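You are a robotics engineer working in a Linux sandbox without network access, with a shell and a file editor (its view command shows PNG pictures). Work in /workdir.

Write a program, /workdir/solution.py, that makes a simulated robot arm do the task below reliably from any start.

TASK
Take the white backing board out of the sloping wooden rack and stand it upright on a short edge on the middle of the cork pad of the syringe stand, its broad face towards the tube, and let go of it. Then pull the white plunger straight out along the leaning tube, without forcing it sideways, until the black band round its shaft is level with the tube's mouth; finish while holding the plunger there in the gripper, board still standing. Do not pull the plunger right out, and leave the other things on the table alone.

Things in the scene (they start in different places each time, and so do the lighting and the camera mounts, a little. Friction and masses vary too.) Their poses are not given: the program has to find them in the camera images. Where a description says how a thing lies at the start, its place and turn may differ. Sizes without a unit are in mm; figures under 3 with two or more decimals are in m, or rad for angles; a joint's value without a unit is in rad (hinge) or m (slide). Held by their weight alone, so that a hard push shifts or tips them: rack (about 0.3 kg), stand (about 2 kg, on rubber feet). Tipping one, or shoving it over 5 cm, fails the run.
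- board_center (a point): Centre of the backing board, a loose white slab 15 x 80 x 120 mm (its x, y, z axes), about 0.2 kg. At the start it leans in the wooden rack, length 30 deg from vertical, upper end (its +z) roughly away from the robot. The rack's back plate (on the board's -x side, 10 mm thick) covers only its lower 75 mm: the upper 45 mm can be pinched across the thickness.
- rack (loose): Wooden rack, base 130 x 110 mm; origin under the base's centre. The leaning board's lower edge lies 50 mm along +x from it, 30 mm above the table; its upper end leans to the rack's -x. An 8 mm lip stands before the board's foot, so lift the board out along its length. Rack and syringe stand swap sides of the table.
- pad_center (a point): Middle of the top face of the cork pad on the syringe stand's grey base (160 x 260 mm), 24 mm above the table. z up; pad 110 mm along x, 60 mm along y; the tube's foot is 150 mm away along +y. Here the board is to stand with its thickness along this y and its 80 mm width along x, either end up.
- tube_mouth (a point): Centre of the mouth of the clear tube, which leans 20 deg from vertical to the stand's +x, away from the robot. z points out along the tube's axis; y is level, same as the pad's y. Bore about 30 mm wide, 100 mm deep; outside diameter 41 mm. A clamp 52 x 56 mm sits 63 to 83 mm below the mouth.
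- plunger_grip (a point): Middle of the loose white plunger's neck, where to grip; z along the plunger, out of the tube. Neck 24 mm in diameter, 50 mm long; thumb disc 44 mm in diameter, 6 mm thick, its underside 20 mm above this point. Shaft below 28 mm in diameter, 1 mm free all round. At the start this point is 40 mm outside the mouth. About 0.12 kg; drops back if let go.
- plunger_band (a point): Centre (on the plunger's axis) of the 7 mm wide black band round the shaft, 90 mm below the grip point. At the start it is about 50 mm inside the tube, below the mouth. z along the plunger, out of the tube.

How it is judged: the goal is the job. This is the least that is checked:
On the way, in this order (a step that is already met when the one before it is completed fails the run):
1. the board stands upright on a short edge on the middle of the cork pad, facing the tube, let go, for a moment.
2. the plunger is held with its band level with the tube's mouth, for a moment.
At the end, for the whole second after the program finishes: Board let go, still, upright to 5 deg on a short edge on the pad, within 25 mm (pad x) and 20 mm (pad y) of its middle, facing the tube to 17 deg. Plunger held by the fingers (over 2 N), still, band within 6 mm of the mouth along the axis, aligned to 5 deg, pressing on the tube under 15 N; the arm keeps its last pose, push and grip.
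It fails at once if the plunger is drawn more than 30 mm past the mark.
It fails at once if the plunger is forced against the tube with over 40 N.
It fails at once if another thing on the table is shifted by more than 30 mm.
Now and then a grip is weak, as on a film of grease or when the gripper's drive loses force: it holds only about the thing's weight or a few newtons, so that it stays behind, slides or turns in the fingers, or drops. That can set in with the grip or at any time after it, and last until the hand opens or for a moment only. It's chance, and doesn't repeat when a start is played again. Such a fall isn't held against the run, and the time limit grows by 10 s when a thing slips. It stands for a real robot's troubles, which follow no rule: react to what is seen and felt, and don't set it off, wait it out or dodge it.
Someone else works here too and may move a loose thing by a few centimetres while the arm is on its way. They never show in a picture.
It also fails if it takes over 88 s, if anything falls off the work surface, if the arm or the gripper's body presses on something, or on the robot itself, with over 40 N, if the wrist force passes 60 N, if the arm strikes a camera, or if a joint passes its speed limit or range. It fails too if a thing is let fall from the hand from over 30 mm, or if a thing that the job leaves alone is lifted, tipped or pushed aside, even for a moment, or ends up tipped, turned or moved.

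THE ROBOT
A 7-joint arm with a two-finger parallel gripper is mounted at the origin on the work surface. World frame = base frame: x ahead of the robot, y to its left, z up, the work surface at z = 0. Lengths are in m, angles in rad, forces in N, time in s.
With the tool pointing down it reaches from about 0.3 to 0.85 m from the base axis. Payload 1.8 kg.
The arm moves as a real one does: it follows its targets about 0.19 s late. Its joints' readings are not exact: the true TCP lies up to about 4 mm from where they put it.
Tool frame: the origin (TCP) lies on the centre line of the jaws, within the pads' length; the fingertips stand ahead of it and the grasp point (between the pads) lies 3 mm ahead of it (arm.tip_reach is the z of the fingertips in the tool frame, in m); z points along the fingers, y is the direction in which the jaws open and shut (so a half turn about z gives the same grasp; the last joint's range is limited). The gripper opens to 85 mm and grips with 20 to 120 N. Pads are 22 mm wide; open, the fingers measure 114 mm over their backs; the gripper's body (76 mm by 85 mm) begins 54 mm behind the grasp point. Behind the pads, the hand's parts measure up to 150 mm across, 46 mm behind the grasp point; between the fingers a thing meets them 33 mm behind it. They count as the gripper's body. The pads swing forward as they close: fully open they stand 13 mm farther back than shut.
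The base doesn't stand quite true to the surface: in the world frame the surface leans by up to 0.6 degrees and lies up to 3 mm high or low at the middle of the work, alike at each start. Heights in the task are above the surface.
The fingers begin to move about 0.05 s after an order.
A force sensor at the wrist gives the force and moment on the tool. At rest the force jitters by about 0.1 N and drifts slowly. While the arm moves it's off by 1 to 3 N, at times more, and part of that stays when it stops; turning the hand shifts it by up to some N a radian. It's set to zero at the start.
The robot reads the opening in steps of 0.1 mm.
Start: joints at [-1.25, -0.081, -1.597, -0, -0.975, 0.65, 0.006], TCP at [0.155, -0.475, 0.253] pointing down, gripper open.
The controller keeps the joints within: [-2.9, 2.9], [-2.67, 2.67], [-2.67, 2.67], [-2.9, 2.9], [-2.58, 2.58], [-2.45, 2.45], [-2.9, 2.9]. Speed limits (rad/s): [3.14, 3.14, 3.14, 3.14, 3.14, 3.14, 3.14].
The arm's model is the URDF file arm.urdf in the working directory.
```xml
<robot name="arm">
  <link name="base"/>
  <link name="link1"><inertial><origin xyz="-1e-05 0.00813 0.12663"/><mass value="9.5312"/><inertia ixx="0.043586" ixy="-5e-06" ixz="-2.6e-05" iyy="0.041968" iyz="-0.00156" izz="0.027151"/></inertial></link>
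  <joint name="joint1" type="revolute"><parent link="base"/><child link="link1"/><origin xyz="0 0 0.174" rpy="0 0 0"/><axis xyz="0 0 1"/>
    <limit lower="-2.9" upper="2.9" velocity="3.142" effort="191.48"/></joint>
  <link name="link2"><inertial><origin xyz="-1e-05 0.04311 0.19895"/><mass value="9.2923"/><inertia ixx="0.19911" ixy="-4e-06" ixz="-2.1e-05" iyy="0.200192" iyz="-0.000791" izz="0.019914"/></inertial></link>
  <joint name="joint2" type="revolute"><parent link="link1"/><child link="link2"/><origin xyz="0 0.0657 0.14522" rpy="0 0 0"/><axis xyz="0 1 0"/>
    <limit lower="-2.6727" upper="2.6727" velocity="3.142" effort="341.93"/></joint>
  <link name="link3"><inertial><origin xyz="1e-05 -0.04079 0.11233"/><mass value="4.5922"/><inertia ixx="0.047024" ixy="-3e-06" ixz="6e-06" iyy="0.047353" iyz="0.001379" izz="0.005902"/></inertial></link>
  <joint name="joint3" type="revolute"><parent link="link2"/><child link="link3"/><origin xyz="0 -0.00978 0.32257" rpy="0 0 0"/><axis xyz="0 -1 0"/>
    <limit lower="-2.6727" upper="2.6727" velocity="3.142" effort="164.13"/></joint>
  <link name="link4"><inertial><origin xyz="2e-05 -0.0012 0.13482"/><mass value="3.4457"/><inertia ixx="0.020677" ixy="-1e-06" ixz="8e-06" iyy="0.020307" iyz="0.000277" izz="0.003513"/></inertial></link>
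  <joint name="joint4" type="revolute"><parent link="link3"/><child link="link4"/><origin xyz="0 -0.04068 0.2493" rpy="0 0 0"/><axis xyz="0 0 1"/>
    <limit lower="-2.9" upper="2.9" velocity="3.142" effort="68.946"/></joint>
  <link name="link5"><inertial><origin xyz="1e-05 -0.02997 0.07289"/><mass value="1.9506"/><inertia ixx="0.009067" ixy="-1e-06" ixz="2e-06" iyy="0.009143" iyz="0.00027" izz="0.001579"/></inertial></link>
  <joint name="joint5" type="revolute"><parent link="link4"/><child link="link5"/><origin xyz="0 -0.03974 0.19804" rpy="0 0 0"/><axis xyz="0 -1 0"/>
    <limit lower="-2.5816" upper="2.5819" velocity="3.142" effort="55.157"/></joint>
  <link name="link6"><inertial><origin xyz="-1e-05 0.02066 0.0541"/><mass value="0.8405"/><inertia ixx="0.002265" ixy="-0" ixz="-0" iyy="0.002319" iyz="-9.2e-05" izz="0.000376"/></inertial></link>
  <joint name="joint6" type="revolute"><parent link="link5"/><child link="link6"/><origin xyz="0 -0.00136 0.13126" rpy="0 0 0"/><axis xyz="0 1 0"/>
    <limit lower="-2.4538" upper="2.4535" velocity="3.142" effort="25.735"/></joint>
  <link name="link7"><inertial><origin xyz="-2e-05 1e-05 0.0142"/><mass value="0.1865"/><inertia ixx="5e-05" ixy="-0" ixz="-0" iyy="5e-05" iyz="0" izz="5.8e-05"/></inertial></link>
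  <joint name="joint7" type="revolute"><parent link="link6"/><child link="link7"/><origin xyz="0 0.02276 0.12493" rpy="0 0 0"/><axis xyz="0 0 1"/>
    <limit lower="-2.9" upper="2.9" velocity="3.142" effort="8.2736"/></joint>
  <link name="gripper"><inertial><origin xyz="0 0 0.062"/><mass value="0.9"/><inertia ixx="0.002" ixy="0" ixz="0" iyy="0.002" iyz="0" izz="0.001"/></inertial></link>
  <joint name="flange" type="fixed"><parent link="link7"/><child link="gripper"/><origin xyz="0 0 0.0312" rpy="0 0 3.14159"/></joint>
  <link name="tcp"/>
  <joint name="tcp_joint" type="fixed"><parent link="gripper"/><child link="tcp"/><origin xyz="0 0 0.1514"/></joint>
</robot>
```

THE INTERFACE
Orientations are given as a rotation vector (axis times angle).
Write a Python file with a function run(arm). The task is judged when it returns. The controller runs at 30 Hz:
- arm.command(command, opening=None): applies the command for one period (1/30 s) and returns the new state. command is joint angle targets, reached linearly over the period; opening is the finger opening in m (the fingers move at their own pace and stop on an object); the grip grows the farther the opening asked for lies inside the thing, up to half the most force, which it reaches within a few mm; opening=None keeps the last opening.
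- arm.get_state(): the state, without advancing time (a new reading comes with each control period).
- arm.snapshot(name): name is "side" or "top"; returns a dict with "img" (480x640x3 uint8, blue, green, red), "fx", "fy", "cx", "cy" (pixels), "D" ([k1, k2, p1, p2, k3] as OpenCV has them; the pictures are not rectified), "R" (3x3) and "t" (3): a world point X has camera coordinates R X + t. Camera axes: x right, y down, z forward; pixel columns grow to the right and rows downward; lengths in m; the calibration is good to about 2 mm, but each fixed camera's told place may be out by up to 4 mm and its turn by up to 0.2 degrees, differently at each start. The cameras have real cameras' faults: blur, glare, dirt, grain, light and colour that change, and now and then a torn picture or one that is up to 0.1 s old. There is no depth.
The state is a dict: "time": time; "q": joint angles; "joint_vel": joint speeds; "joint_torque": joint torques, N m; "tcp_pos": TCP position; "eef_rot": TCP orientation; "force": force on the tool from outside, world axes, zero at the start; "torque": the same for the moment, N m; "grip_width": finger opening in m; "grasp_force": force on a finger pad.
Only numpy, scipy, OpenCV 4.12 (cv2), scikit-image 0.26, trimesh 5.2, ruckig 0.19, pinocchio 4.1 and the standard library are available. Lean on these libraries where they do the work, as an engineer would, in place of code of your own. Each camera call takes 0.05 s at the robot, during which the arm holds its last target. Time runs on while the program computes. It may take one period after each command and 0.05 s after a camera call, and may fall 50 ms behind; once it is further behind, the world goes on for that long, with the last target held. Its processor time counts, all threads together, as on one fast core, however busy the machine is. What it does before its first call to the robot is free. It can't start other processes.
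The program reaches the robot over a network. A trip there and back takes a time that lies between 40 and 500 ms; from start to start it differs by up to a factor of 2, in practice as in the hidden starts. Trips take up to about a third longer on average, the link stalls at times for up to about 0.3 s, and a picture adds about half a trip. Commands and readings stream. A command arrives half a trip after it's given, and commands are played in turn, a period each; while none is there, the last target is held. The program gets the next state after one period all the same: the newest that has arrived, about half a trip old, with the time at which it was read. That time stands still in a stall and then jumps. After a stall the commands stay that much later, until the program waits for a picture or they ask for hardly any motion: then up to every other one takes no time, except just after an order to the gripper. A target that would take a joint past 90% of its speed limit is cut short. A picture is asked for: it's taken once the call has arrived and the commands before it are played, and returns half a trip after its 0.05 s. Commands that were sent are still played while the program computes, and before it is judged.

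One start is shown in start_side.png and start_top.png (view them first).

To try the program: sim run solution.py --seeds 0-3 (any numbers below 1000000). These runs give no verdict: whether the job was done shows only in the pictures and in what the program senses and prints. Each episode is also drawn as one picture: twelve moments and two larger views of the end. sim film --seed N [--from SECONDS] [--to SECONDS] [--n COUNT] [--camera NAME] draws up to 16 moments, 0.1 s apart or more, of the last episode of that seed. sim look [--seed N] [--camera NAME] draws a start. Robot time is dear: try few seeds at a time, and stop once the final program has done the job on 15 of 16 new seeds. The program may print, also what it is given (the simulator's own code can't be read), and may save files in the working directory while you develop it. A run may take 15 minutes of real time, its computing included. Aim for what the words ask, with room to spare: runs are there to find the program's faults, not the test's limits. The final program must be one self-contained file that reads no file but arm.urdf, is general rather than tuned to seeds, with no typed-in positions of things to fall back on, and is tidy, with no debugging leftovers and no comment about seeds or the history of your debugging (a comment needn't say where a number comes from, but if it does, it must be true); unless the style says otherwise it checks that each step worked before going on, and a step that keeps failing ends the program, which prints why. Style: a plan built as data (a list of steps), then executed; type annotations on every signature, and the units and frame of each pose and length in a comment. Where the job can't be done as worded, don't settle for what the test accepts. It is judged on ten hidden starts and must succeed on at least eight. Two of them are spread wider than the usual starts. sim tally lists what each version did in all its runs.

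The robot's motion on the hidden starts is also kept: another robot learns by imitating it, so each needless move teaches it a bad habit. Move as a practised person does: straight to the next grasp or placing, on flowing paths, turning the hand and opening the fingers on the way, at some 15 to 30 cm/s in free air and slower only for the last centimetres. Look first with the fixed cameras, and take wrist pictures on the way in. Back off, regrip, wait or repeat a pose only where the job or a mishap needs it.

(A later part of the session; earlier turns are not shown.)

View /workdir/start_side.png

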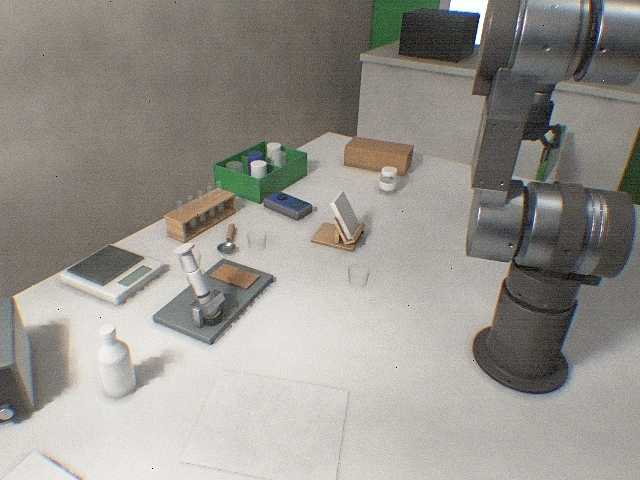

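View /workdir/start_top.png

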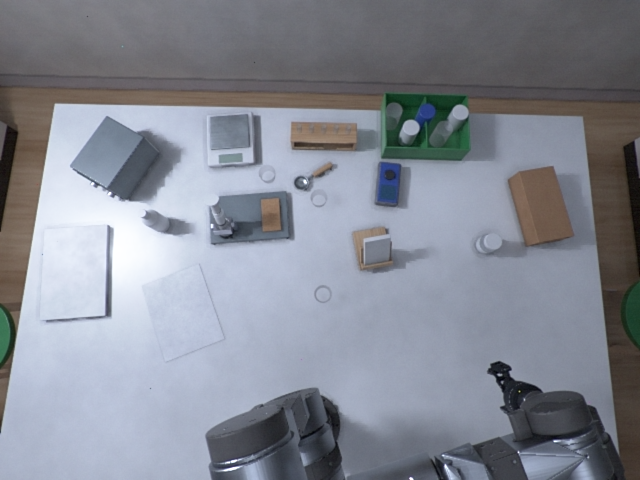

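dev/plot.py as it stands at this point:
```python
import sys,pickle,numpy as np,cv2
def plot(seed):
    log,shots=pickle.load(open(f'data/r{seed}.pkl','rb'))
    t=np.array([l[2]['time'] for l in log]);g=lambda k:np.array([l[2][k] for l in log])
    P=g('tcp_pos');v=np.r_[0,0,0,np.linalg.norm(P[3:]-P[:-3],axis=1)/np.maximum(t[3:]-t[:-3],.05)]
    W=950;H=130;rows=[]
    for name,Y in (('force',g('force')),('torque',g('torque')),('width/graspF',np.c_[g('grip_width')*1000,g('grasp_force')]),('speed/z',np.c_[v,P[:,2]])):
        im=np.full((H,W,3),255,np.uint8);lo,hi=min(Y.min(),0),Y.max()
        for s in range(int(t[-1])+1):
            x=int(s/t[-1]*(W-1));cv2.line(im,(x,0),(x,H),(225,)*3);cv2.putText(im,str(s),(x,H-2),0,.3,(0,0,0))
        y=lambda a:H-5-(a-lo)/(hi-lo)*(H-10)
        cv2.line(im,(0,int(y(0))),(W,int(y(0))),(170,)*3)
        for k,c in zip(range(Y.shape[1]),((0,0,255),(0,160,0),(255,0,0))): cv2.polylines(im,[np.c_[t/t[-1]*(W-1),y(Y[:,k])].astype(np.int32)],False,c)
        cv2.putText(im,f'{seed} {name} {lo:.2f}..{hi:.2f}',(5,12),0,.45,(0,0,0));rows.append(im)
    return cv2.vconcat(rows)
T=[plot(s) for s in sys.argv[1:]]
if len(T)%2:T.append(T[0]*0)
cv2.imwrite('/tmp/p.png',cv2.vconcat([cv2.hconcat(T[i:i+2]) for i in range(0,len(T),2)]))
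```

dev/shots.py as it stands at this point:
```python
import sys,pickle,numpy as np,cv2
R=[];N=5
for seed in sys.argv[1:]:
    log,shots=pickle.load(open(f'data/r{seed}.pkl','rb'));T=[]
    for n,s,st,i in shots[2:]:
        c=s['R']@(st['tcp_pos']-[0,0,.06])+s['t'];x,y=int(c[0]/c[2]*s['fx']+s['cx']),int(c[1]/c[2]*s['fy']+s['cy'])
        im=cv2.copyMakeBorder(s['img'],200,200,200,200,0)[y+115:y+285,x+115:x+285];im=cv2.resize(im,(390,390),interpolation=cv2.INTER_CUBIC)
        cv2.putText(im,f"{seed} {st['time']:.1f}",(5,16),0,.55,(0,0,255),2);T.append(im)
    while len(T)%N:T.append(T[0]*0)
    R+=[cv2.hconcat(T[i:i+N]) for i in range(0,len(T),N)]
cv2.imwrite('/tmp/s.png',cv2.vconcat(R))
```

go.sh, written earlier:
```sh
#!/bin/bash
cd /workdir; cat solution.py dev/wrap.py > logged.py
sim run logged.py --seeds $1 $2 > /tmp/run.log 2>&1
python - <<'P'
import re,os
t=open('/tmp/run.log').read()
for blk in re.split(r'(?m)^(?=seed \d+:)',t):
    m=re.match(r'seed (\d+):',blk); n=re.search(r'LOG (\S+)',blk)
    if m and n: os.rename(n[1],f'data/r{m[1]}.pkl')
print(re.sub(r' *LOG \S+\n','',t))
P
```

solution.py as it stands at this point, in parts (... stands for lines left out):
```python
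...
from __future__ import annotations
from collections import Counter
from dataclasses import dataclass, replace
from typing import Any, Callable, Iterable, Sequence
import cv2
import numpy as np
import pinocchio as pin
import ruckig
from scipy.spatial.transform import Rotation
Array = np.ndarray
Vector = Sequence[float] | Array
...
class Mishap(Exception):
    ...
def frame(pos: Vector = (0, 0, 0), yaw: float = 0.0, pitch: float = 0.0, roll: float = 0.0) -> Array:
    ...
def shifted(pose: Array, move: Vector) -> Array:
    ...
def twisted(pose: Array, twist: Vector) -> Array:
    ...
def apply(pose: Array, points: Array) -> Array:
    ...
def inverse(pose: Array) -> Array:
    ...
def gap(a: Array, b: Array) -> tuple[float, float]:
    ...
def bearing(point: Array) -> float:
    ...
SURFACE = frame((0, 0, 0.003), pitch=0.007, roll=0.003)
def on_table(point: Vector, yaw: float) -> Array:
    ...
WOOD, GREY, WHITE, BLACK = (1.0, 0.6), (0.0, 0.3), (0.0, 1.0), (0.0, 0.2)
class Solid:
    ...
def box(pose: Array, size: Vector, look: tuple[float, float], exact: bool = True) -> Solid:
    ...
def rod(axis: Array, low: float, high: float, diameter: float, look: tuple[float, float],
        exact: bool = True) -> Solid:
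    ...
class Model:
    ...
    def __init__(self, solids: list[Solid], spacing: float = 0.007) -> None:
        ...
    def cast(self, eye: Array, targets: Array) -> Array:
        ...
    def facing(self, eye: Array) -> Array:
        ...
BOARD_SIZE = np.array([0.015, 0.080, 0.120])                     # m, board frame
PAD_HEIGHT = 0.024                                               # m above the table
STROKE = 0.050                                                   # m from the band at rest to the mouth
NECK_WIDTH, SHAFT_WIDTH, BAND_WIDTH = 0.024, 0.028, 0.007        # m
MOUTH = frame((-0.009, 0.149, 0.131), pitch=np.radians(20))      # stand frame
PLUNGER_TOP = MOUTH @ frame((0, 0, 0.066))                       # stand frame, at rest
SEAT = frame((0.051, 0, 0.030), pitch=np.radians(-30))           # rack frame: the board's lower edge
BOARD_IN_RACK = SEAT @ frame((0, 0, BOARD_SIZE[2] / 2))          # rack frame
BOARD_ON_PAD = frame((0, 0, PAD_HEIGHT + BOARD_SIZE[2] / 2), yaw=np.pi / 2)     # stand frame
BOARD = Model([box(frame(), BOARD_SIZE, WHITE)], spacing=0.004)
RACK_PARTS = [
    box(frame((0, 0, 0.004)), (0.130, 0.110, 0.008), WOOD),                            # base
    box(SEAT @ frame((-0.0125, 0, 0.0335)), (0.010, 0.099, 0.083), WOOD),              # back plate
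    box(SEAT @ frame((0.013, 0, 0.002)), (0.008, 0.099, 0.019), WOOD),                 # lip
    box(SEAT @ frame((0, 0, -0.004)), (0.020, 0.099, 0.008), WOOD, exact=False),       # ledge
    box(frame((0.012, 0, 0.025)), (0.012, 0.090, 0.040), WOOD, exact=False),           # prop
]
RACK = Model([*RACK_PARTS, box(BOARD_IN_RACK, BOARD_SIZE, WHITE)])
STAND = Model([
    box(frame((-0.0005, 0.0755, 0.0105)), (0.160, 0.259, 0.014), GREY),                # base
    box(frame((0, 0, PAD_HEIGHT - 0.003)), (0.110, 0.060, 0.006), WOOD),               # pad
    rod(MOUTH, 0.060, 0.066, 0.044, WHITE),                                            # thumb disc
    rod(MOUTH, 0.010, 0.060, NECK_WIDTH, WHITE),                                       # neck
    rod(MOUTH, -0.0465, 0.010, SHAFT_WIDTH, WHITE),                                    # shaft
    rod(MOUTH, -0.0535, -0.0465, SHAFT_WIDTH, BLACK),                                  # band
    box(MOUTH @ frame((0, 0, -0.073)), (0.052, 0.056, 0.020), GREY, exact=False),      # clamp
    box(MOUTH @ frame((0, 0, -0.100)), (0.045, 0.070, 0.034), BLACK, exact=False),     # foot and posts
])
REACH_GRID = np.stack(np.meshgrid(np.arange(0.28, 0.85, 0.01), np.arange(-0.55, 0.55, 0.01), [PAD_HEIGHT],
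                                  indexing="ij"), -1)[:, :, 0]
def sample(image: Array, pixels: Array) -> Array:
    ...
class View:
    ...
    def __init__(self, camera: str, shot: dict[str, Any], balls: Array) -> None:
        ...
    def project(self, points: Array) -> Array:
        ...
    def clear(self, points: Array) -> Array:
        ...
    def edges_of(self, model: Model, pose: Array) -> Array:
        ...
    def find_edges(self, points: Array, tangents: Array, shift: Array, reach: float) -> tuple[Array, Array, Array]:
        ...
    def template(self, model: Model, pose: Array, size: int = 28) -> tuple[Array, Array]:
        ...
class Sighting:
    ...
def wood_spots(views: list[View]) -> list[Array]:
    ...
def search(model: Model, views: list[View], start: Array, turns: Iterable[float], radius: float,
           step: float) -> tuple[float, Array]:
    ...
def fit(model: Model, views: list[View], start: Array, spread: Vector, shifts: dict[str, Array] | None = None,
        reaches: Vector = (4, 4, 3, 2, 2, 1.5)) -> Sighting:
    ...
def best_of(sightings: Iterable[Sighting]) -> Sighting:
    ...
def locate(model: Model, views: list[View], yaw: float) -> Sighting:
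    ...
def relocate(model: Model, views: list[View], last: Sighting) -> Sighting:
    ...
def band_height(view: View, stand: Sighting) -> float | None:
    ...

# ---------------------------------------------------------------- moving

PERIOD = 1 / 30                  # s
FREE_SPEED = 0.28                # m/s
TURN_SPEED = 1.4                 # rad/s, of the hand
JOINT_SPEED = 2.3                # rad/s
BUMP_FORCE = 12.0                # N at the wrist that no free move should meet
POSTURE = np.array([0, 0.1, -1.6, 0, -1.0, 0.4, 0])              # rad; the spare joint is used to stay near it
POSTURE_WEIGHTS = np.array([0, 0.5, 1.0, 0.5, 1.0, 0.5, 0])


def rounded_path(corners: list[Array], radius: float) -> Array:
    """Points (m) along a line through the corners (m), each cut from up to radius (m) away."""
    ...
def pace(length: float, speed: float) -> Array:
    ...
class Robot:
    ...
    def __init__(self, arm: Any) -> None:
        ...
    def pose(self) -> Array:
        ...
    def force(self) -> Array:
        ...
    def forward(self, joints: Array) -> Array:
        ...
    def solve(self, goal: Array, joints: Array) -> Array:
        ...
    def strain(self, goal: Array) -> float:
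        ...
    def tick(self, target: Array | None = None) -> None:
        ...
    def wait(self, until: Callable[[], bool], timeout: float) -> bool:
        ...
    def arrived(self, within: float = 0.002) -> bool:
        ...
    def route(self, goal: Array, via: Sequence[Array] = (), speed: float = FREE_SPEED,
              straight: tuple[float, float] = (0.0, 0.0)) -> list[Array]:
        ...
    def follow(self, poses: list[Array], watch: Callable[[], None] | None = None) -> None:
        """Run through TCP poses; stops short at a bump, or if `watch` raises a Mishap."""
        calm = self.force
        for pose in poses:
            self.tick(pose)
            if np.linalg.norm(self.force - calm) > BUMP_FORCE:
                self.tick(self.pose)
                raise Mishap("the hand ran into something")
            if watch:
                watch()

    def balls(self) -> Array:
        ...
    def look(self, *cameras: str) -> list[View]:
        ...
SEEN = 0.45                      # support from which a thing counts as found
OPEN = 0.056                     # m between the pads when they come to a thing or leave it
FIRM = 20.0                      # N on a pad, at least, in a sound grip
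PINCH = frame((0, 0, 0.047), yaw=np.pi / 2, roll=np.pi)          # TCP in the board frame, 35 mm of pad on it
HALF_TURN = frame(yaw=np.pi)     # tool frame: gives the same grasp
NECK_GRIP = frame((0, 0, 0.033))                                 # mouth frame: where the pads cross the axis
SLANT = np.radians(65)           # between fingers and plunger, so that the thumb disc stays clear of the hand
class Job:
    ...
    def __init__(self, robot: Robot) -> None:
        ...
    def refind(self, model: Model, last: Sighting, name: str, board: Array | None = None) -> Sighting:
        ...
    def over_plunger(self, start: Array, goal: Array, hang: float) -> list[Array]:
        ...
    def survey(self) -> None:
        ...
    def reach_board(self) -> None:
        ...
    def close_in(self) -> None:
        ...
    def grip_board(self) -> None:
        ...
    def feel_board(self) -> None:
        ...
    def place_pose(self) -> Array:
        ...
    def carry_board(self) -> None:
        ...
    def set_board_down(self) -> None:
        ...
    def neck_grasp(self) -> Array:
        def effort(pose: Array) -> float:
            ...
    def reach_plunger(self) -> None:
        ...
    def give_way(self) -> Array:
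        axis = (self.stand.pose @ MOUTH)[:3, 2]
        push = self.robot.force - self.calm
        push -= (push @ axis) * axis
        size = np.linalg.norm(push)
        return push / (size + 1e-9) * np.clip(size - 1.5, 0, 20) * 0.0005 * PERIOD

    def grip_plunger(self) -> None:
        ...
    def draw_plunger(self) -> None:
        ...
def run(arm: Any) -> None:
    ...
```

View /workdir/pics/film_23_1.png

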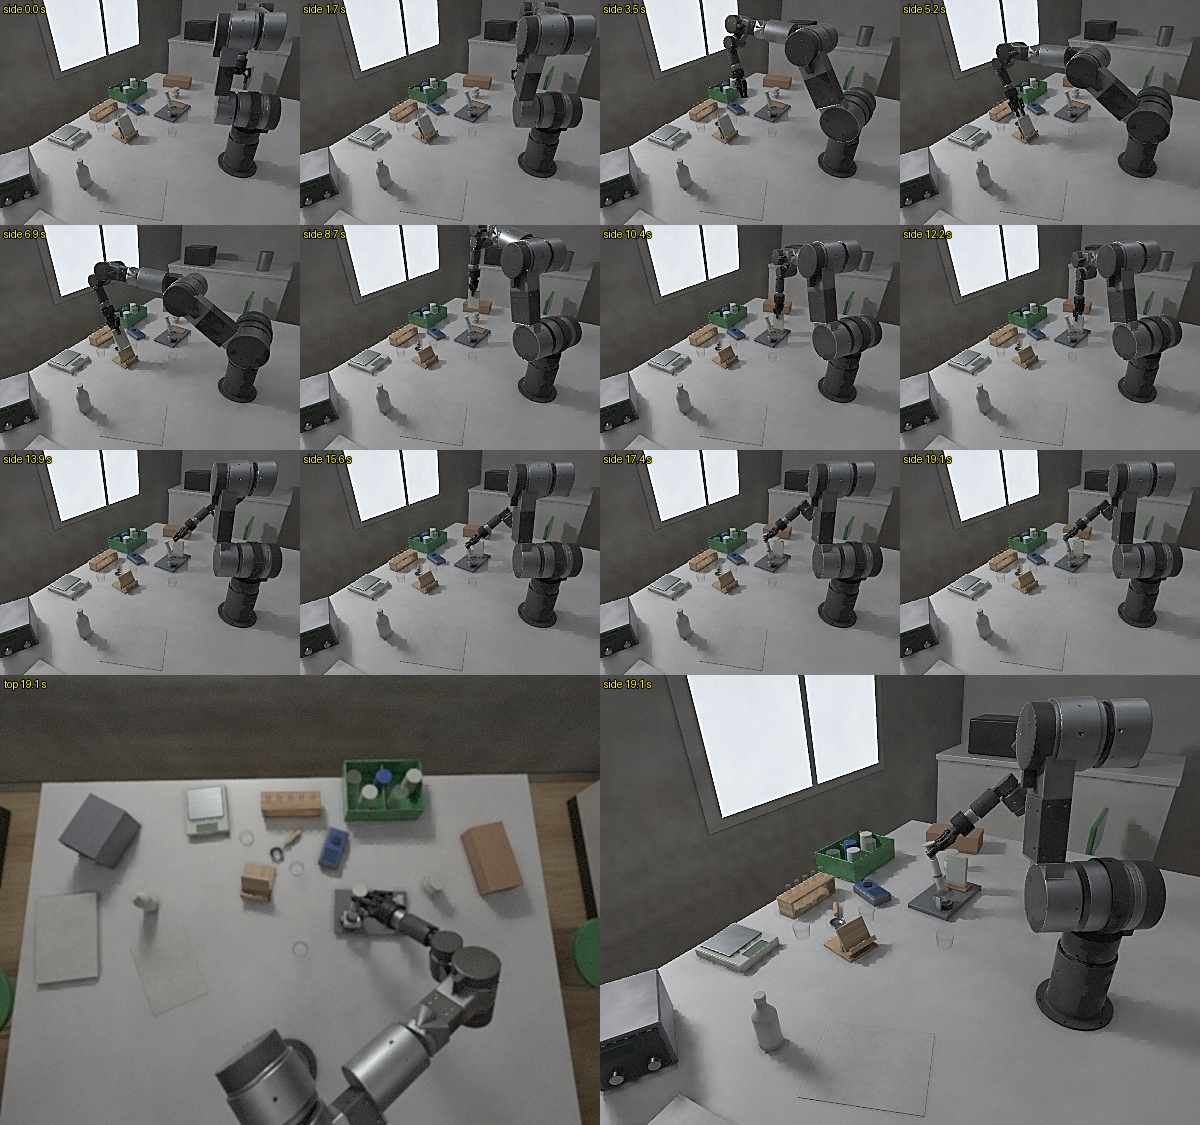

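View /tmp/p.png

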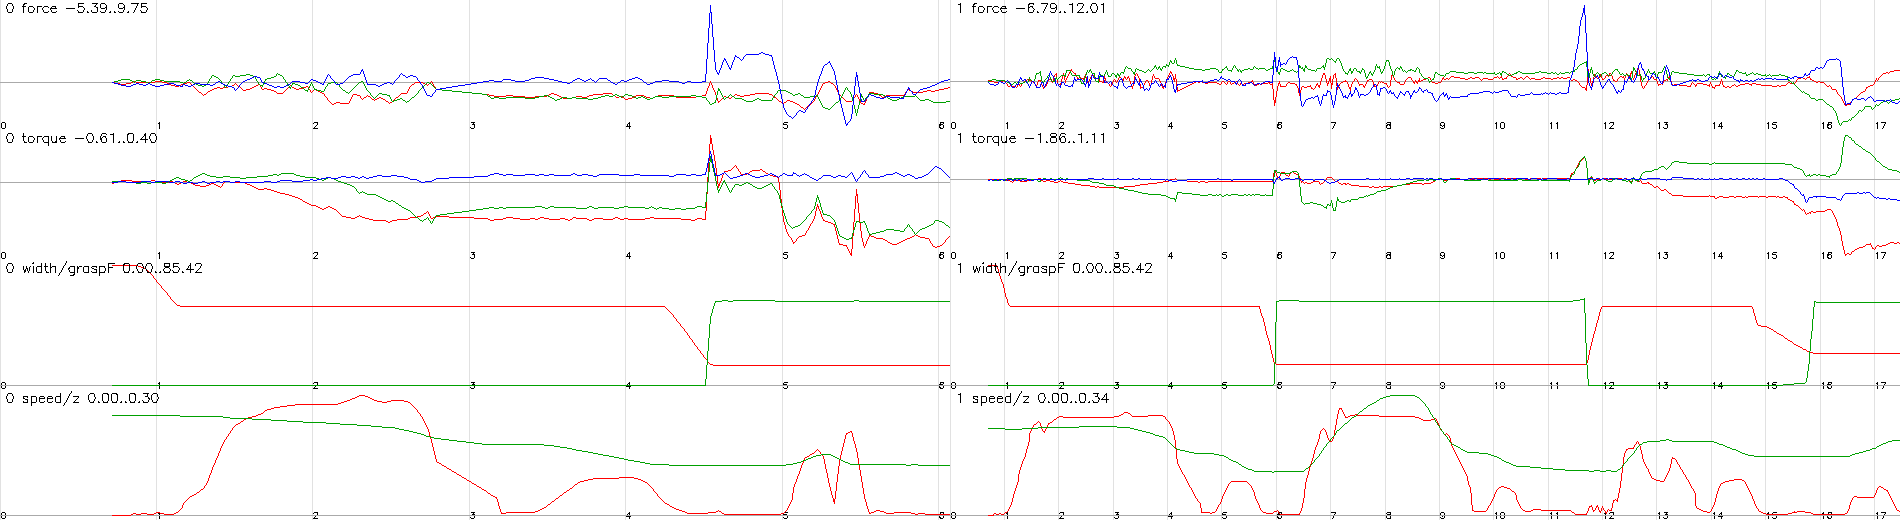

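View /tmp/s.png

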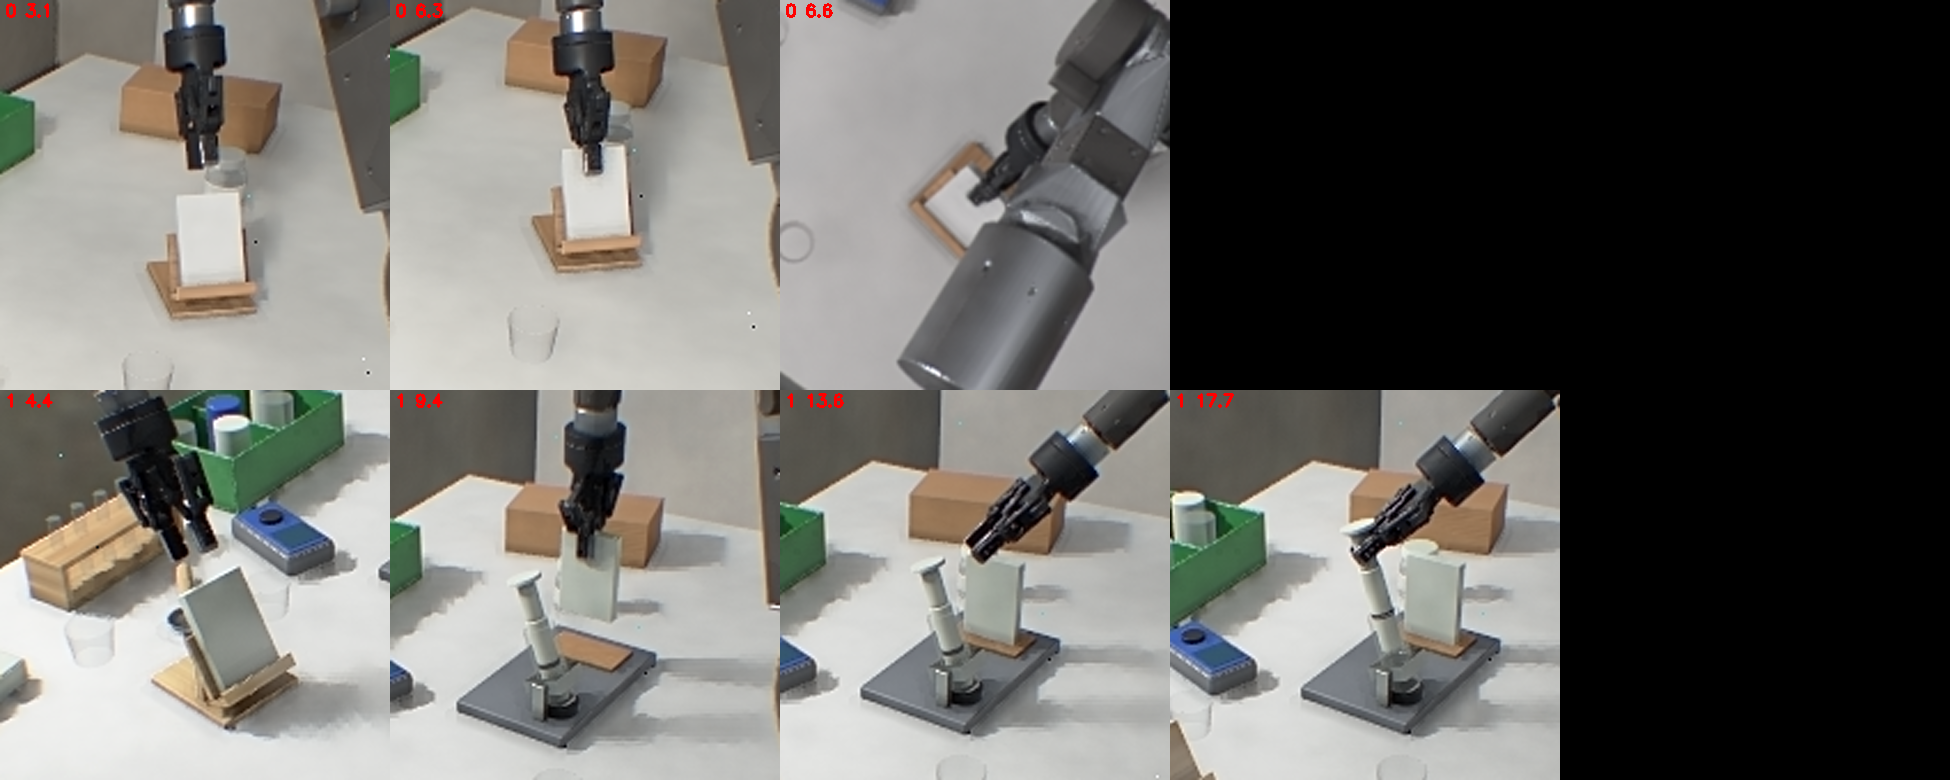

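```bash
cd /workdir; python - <<'E'
s=open('dev/head.py').read()
s=s.replace("        calm = self.force\n        for pose in poses:","        for pose in poses:").replace("np.linalg.norm(self.force - calm) > BUMP_FORCE","np.linalg.norm(self.force) > BUMP_FORCE").replace("BUMP_FORCE = 12.0 ","BUMP_FORCE = 18.0 ")
open('dev/head.py','w').write(s)
s=open('dev/job.py').read()
s=s.replace("0.0005 * PERIOD","0.0008 * PERIOD")
open('dev/job.py','w').write(s)
E
cat dev/head.py dev/job.py > solution.py; dev/go.sh 2-9; python dev/plot.py 2 3 4 5 6 7 8 9; python dev/shots.py 2 3 4 5 6 7 8 9
```

View /tmp/p.png

View /tmp/s.png

```text
seed 2: ran (17.39 s, 0.44 s of it while the program computed)
  peaks (forces smoothed over 0.04 s; joint_speed as a share of its limit): {'wrist_N': 13.38, 'joint_speed': 0.58}
  printed:
    survey 0.8330413103103638 0.8295015096664429 [ 5.68161381e-01  2.31064305e-01 -1.97006281e-04] [ 0.61325947 -0.26144262 -0.00218029]
    rack support 0.89 [0. 0.] 3.7167
    stand support 0.87 [0. 0.] 8.5667
    inhand 0.8424349427223206 [-0.0011  0.0105 -0.0073] [0.002 0.    0.   ]
    touch 0.002599999999999998 [2.40067563e-04 8.97821512e-05 7.53453202e-03] 9.7667
    stand support 0.87 [0. 0.] 11.825
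    band rest -0.05099999999999999
    standing 0.4343457520008087 [ 0.0043  0.0092 -0.    ] [-0.    -0.     0.046]
    neck 0.023046 [-0.      0.0001 -0.    ] [ 0.02944997 -5.14654961  1.12116246] 14.1583
    band -0.0004999999999999449 [-0.32049802  1.93615325 -1.53323479] 16.0333
seed 3: ran (16.67 s, 0.49 s of it while the program computed)
  peaks (forces smoothed over 0.04 s; joint_speed as a share of its limit): {'wrist_N': 8.81, 'joint_speed': 0.62}
  printed:
    survey 0.8534584641456604 0.8427346348762512 [ 0.62629476  0.11428769 -0.00093728] [ 0.49641272 -0.23824144 -0.00100325]
    rack support 0.85 [0. 0.] 3.3333
    stand support 0.92 [0. 0.] 7.6667
    inhand 0.906369686126709 [ 0.0001 -0.0008 -0.0016] [-0.009  0.     0.   ]
    touch 0.0009999999999999974 [1.01124616e-04 3.99440496e-05 5.04996621e-03] 9.025
    stand support 0.94 [0. 0.] 10.8833
    band rest -0.05099999999999999
    standing 0.9036070108413696 [-0.001  -0.0027 -0.    ] [ 0.     0.    -0.004]
    neck 0.02277 [-0.      0.0002 -0.0001] [-1.47299652 -4.00282243  2.15528678] 13.2833
    band -0.0004999999999999449 [-0.08122085  0.05106225 -1.6897848 ] 15.3083
seed 4: ran (16.82 s, 0.57 s of it while the program computed)
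  peaks (forces smoothed over 0.04 s; joint_speed as a share of its limit): {'wrist_N': 8.36, 'joint_speed': 0.62}
  printed:
    survey 0.7748754024505615 0.8072235584259033 [ 0.64667906  0.12783007 -0.00141075] [ 0.61627781 -0.10748922 -0.00192879]
    rack support 0.91 [0. 0.] 4.2333
    stand support 0.84 [0. 0.] 7.8583
    inhand 0.8386276364326477 [ 0.0004  0.0019 -0.0043] [-0.001 -0.    -0.   ]
    touch -0.0006000000000000033 [-1.05137393e-05  7.31810652e-06  3.27731933e-03] 9.35
    stand support 0.85 [0. 0.] 11.2333
    band rest -0.05149999999999999
    standing 0.9304124712944031 [-0.0007 -0.0028 -0.    ] [-0.    -0.    -0.008]
    neck 0.02277 [-0.0001  0.0003 -0.0001] [-0.26159654 -5.98649548  1.26621127] 13.5667
    band -0.00649999999999995 [-0.40235906  5.90559418 -2.76781724] 15.45
seed 5: ran (18.78 s, 0.38 s of it while the program computed)
  peaks (forces smoothed over 0.04 s; joint_speed as a share of its limit): {'wrist_N': 9.82, 'joint_speed': 0.51}
  printed:
    survey 0.8420836329460144 0.7859910726547241 [ 0.46731621 -0.30288776 -0.00159989] [0.41905215 0.18717049 0.00055563]
    rack support 0.85 [0. 0.] 4.4
    stand support 0.88 [0. 0.] 9.2833
    inhand 0.5946523547172546 [-0.0001 -0.0044  0.0055] [-0.032  0.     0.   ]
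    touch -0.003800000000000004 [ 7.85737623e-05 -2.31087158e-04  1.26153731e-04] 11.025
    stand support 0.85 [0. 0.] 13.3417
    band rest -0.05099999999999999
    standing 0.7973816394805908 [-0.0032 -0.0071  0.    ] [-0.    -0.     0.007]
    neck 0.022494 [-0. -0. -0.] [-1.37706535  0.25072754  1.15534979] 15.6167
    band 5.551115123125783e-17 [-1.0042644   0.58364717 -1.33939814] 17.4417
seed 6: ran (18.83 s, 0.4 s of it while the program computed)
  peaks (forces smoothed over 0.04 s; joint_speed as a share of its limit): {'wrist_N': 10.86, 'joint_speed': 0.49}
  printed:
    survey 0.8443255424499512 0.7032473087310791 [ 0.56188946 -0.17774749 -0.00157536] [ 5.43658792e-01  1.89020678e-01 -3.28000629e-05]
    rack support 0.69 [0. 0.] 4.6417
    stand support 0.91 [0. 0.] 9.15
    inhand 0.749479353427887 [-0.0003 -0.0008  0.0064] [-0.021  0.     0.   ]
    touch -0.003800000000000004 [ 1.83897281e-04 -6.74133846e-05  5.76363114e-04] 10.9083
    stand support 0.92 [0. 0.] 13.2583
    band rest -0.05099999999999999
    standing 0.6682270765304565 [-0.0041 -0.0009  0.    ] [-0.    -0.    -0.004]
    neck 0.023046 [ 0.  0. -0.] [ 0.61717885 -0.97148223  0.51721722] 15.6
    band -0.0009999999999999454 [ 0.50265295 -0.14991872 -1.52762026] 17.4917
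seed 7: ran (18.18 s, 0.47 s of it while the program computed)
  peaks (forces smoothed over 0.04 s; joint_speed as a share of its limit): {'wrist_N': 9.15, 'joint_speed': 0.52}
  printed:
    survey 0.8441392183303833 0.7395879030227661 [ 0.5664031  -0.23945909 -0.00176648] [ 5.68063935e-01  1.73700773e-01 -3.97018215e-04]
    rack support 0.77 [0. 0.] 4.4167
    stand support 0.94 [0. 0.] 8.95
    inhand 0.796378493309021 [ 0.     -0.0017  0.0072] [-0.015 -0.     0.   ]
    touch -0.0034000000000000046 [ 1.91298394e-04 -4.15944591e-05  1.52700800e-04] 10.6667
    stand support 0.93 [0. 0.] 12.85
    band rest -0.05099999999999999
    standing 0.8345965147018433 [-0.0046 -0.0025  0.    ] [-0.    -0.    -0.014]
    neck 0.022907999999999998 [-0.  0. -0.] [-0.43408128 -0.52105734  0.77334915] 15.0167
    band -0.0004999999999999449 [-0.17721976 -0.21666291 -0.86099898] 16.85
seed 8: ran (16.26 s, 0.43 s of it while the program computed)
  peaks (forces smoothed over 0.04 s; joint_speed as a share of its limit): {'wrist_N': 9.48, 'joint_speed': 0.59}
  printed:
    survey 0.877213716506958 0.8214231133460999 [ 0.61113437  0.04383662 -0.00118101] [ 0.54823173 -0.15567442 -0.00132705]
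    rack support 0.89 [0. 0.] 3.675
    stand support 0.91 [0. 0.] 7.1583
    inhand 0.918856143951416 [ 0.0008 -0.0049  0.0061] [-0.007 -0.    -0.   ]
    touch -0.0010000000000000035 [3.55819574e-05 2.86324398e-05 2.95942947e-03] 8.7
    stand support 0.91 [0. 0.] 10.525
    band rest -0.05099999999999999
    standing 0.8855792880058289 [-0.0038  0.0012 -0.    ] [-0.     0.    -0.003]
    neck 0.022494 [-0. -0. -0.] [-2.24876079  1.33674013  2.29844701] 13.075
    band -0.0004999999999999449 [-0.49449205  0.15903654 -1.47405639] 14.9083
seed 9: ran (19.75 s, 0.38 s of it while the program computed)
  peaks (forces smoothed over 0.04 s; joint_speed as a share of its limit): {'wrist_N': 9.91, 'joint_speed': 0.51}
  printed:
    survey 0.8129158616065979 0.7235851883888245 [ 0.47679831 -0.35623818 -0.00188795] [ 0.64441434  0.23883336 -0.00115626]
    rack support 0.83 [0. 0.] 4.7
    stand support 0.97 [0. 0.] 10.075
    inhand 0.8541532754898071 [-0.0003 -0.0017  0.0052] [-0.009  0.    -0.   ]
    touch -0.006200000000000007 [ 1.64463051e-04 -8.02603675e-05 -2.12823770e-03] 12.025
    stand support 0.95 [0. 0.] 14.3167
    band rest -0.05149999999999999
    standing 0.9086064696311951 [ 0.0016  0.0007 -0.    ] [-0.    -0.    -0.011]
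    neck 0.023322 [-0.  0. -0.] [ 0.19886634 -1.19811604  0.91074019] 16.5
    band -0.0009999999999999454 [-0.0196869  -0.84241776 -1.51401686] 18.3833
seed 2 drawn, picture: /workdir/pics/film_31_2.png
seed 3 drawn, picture: /workdir/pics/film_31_3.png
seed 4 drawn, picture: /workdir/pics/film_31_4.png
seed 5 drawn, picture: /workdir/pics/film_31_5.png
seed 6 drawn, picture: /workdir/pics/film_31_6.png
seed 7 drawn, picture: /workdir/pics/film_31_7.png
seed 8 drawn, picture: /workdir/pics/film_31_8.png
seed 9 drawn, picture: /workdir/pics/film_31_9.png
8 run
```

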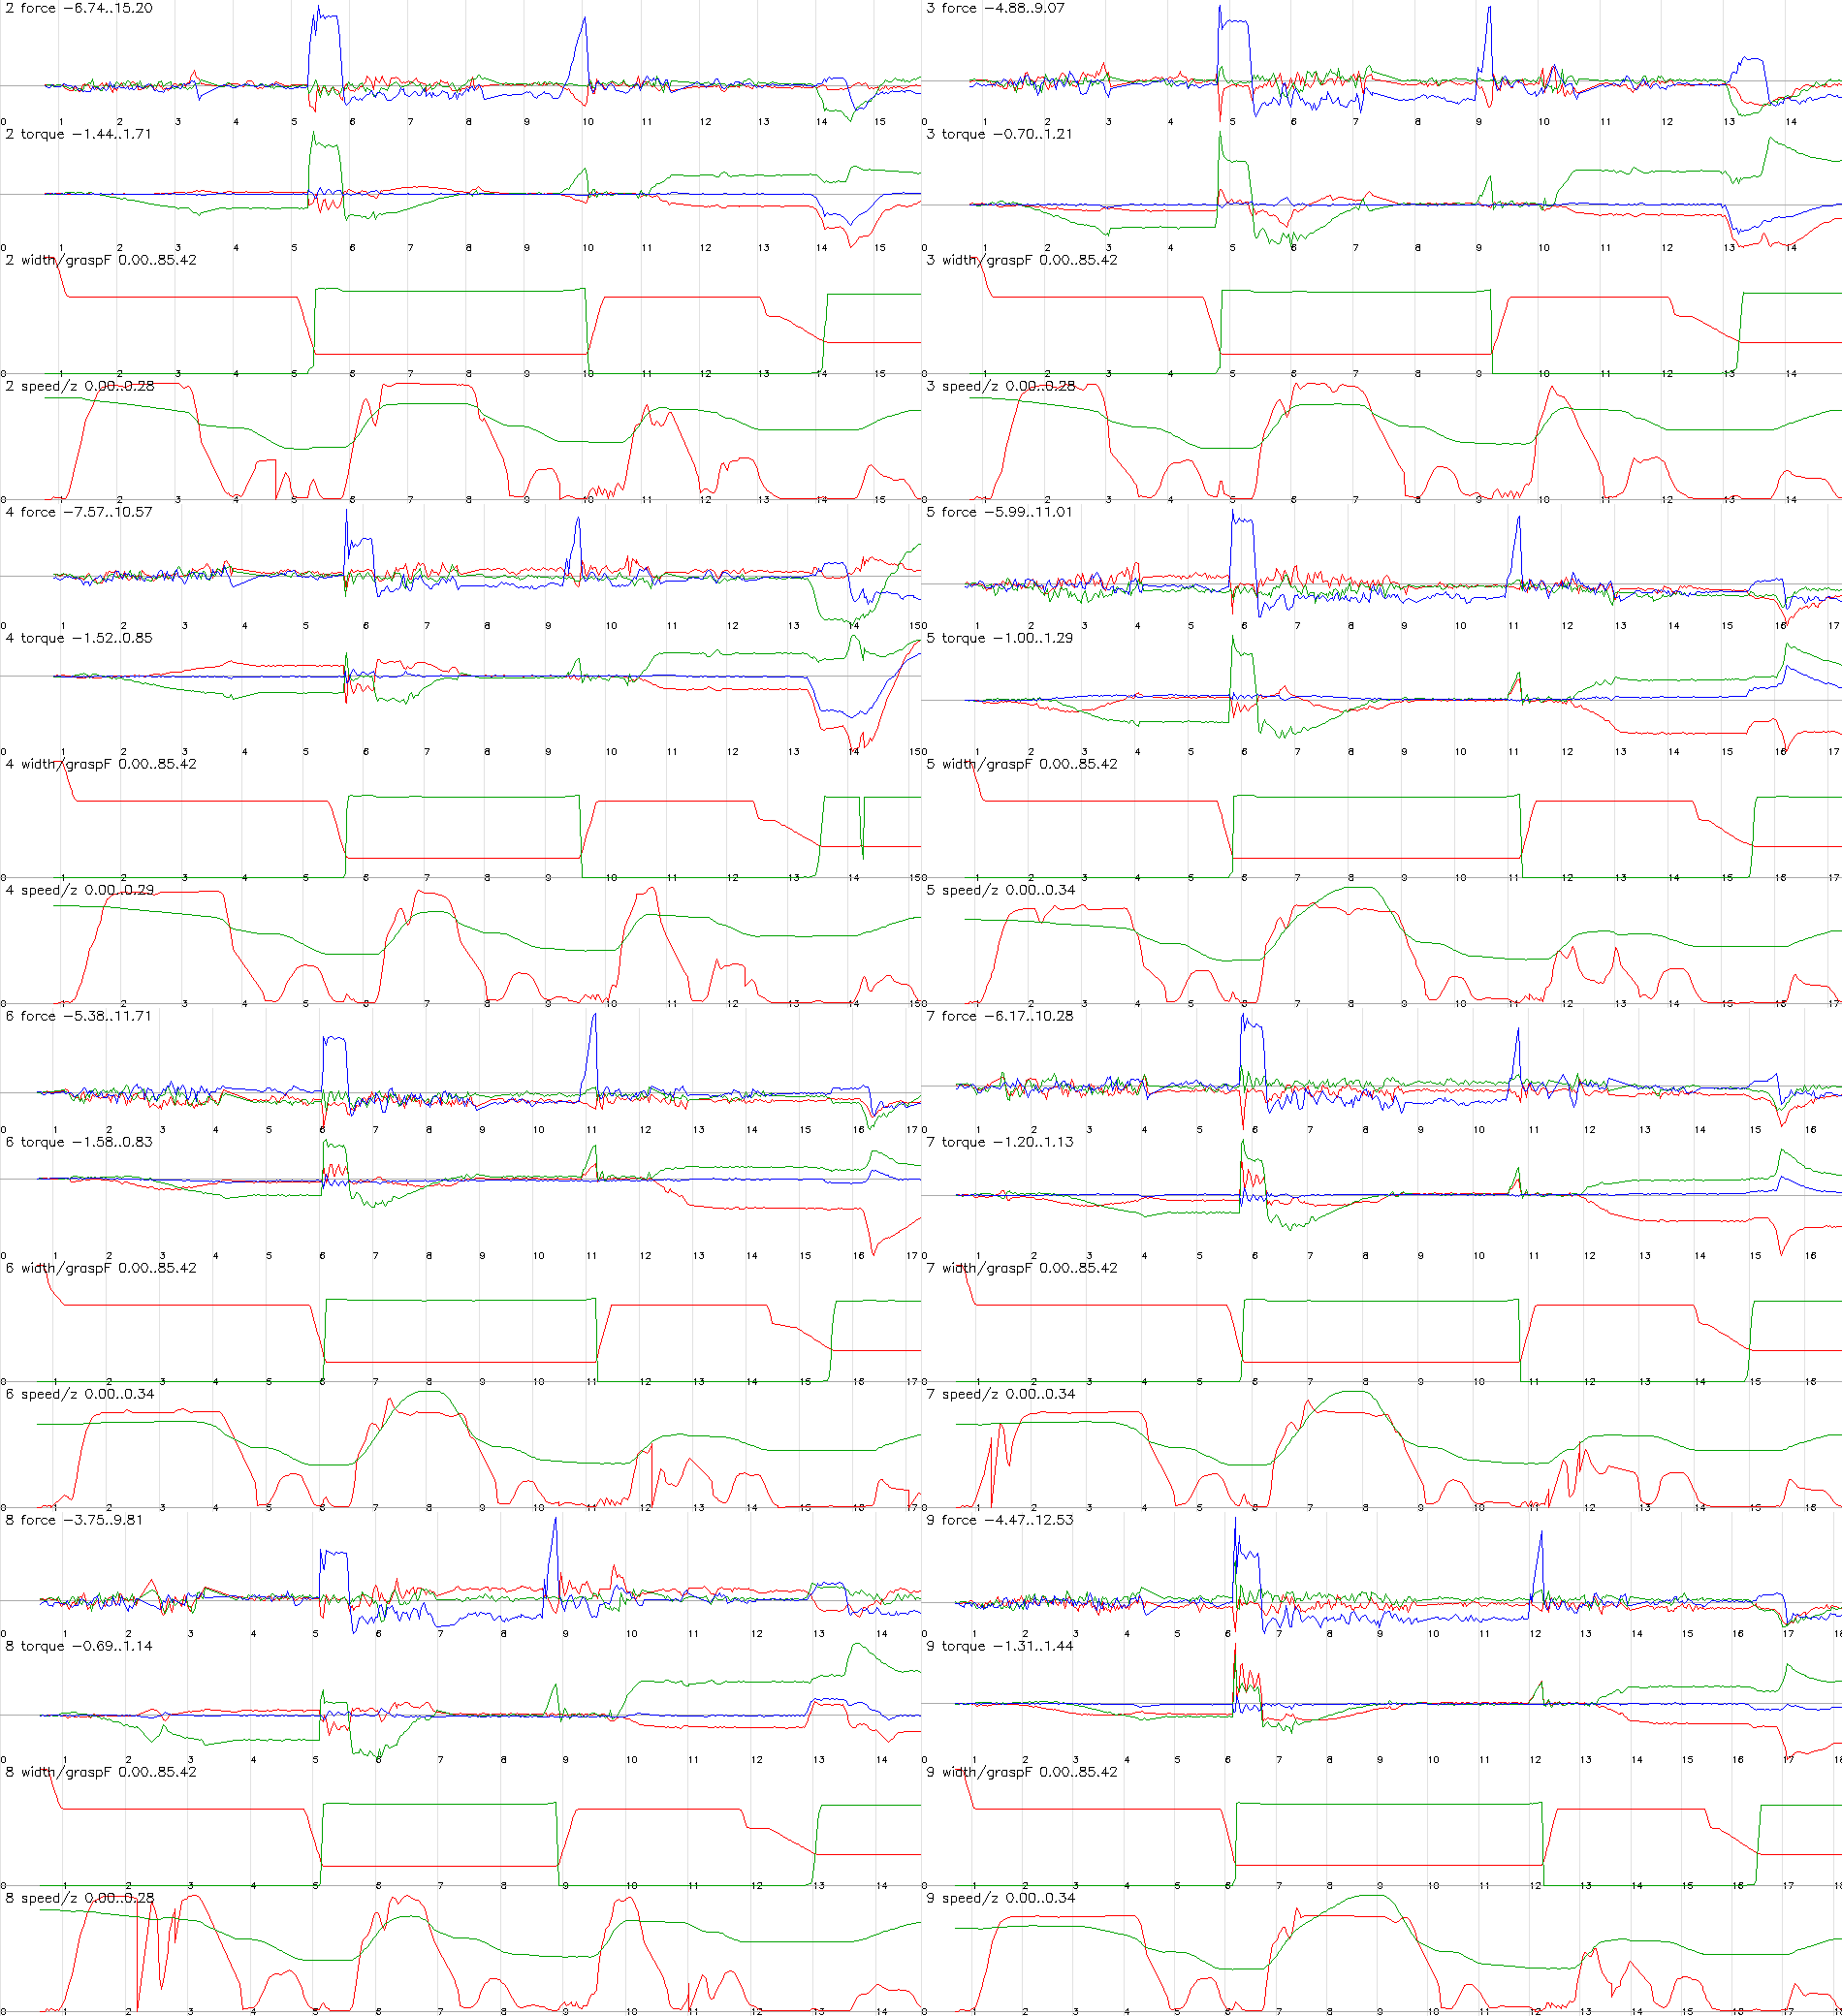

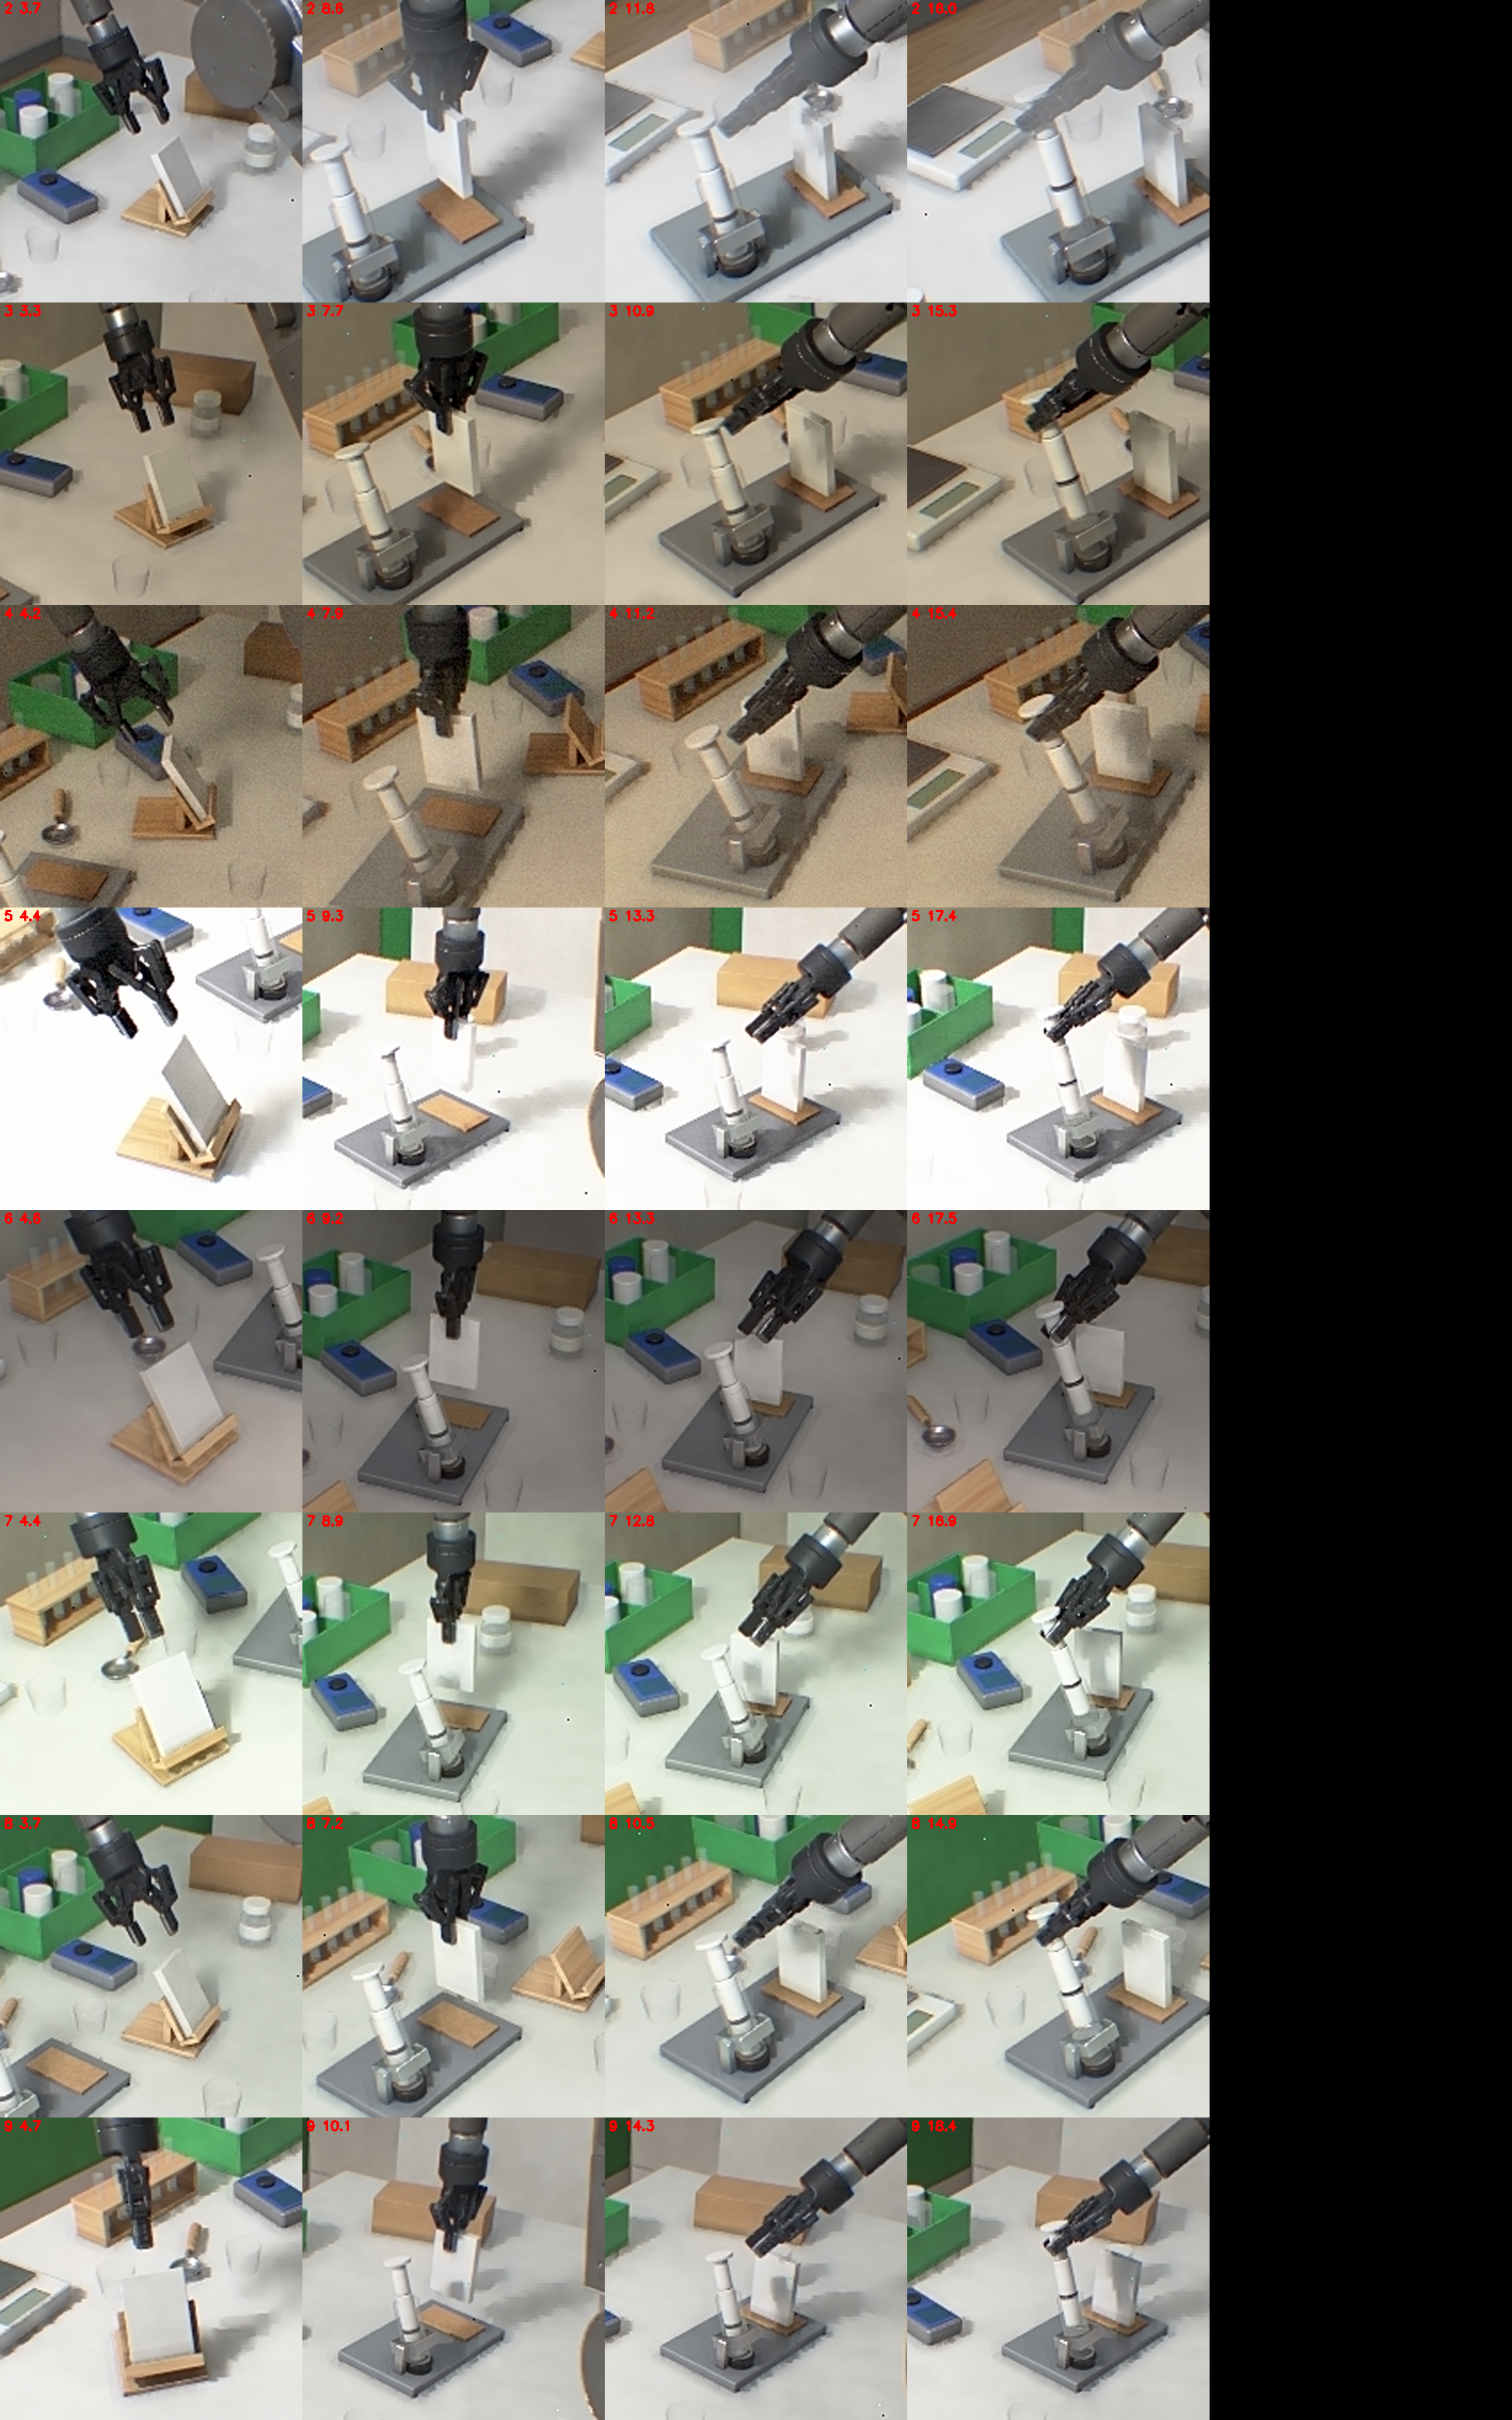

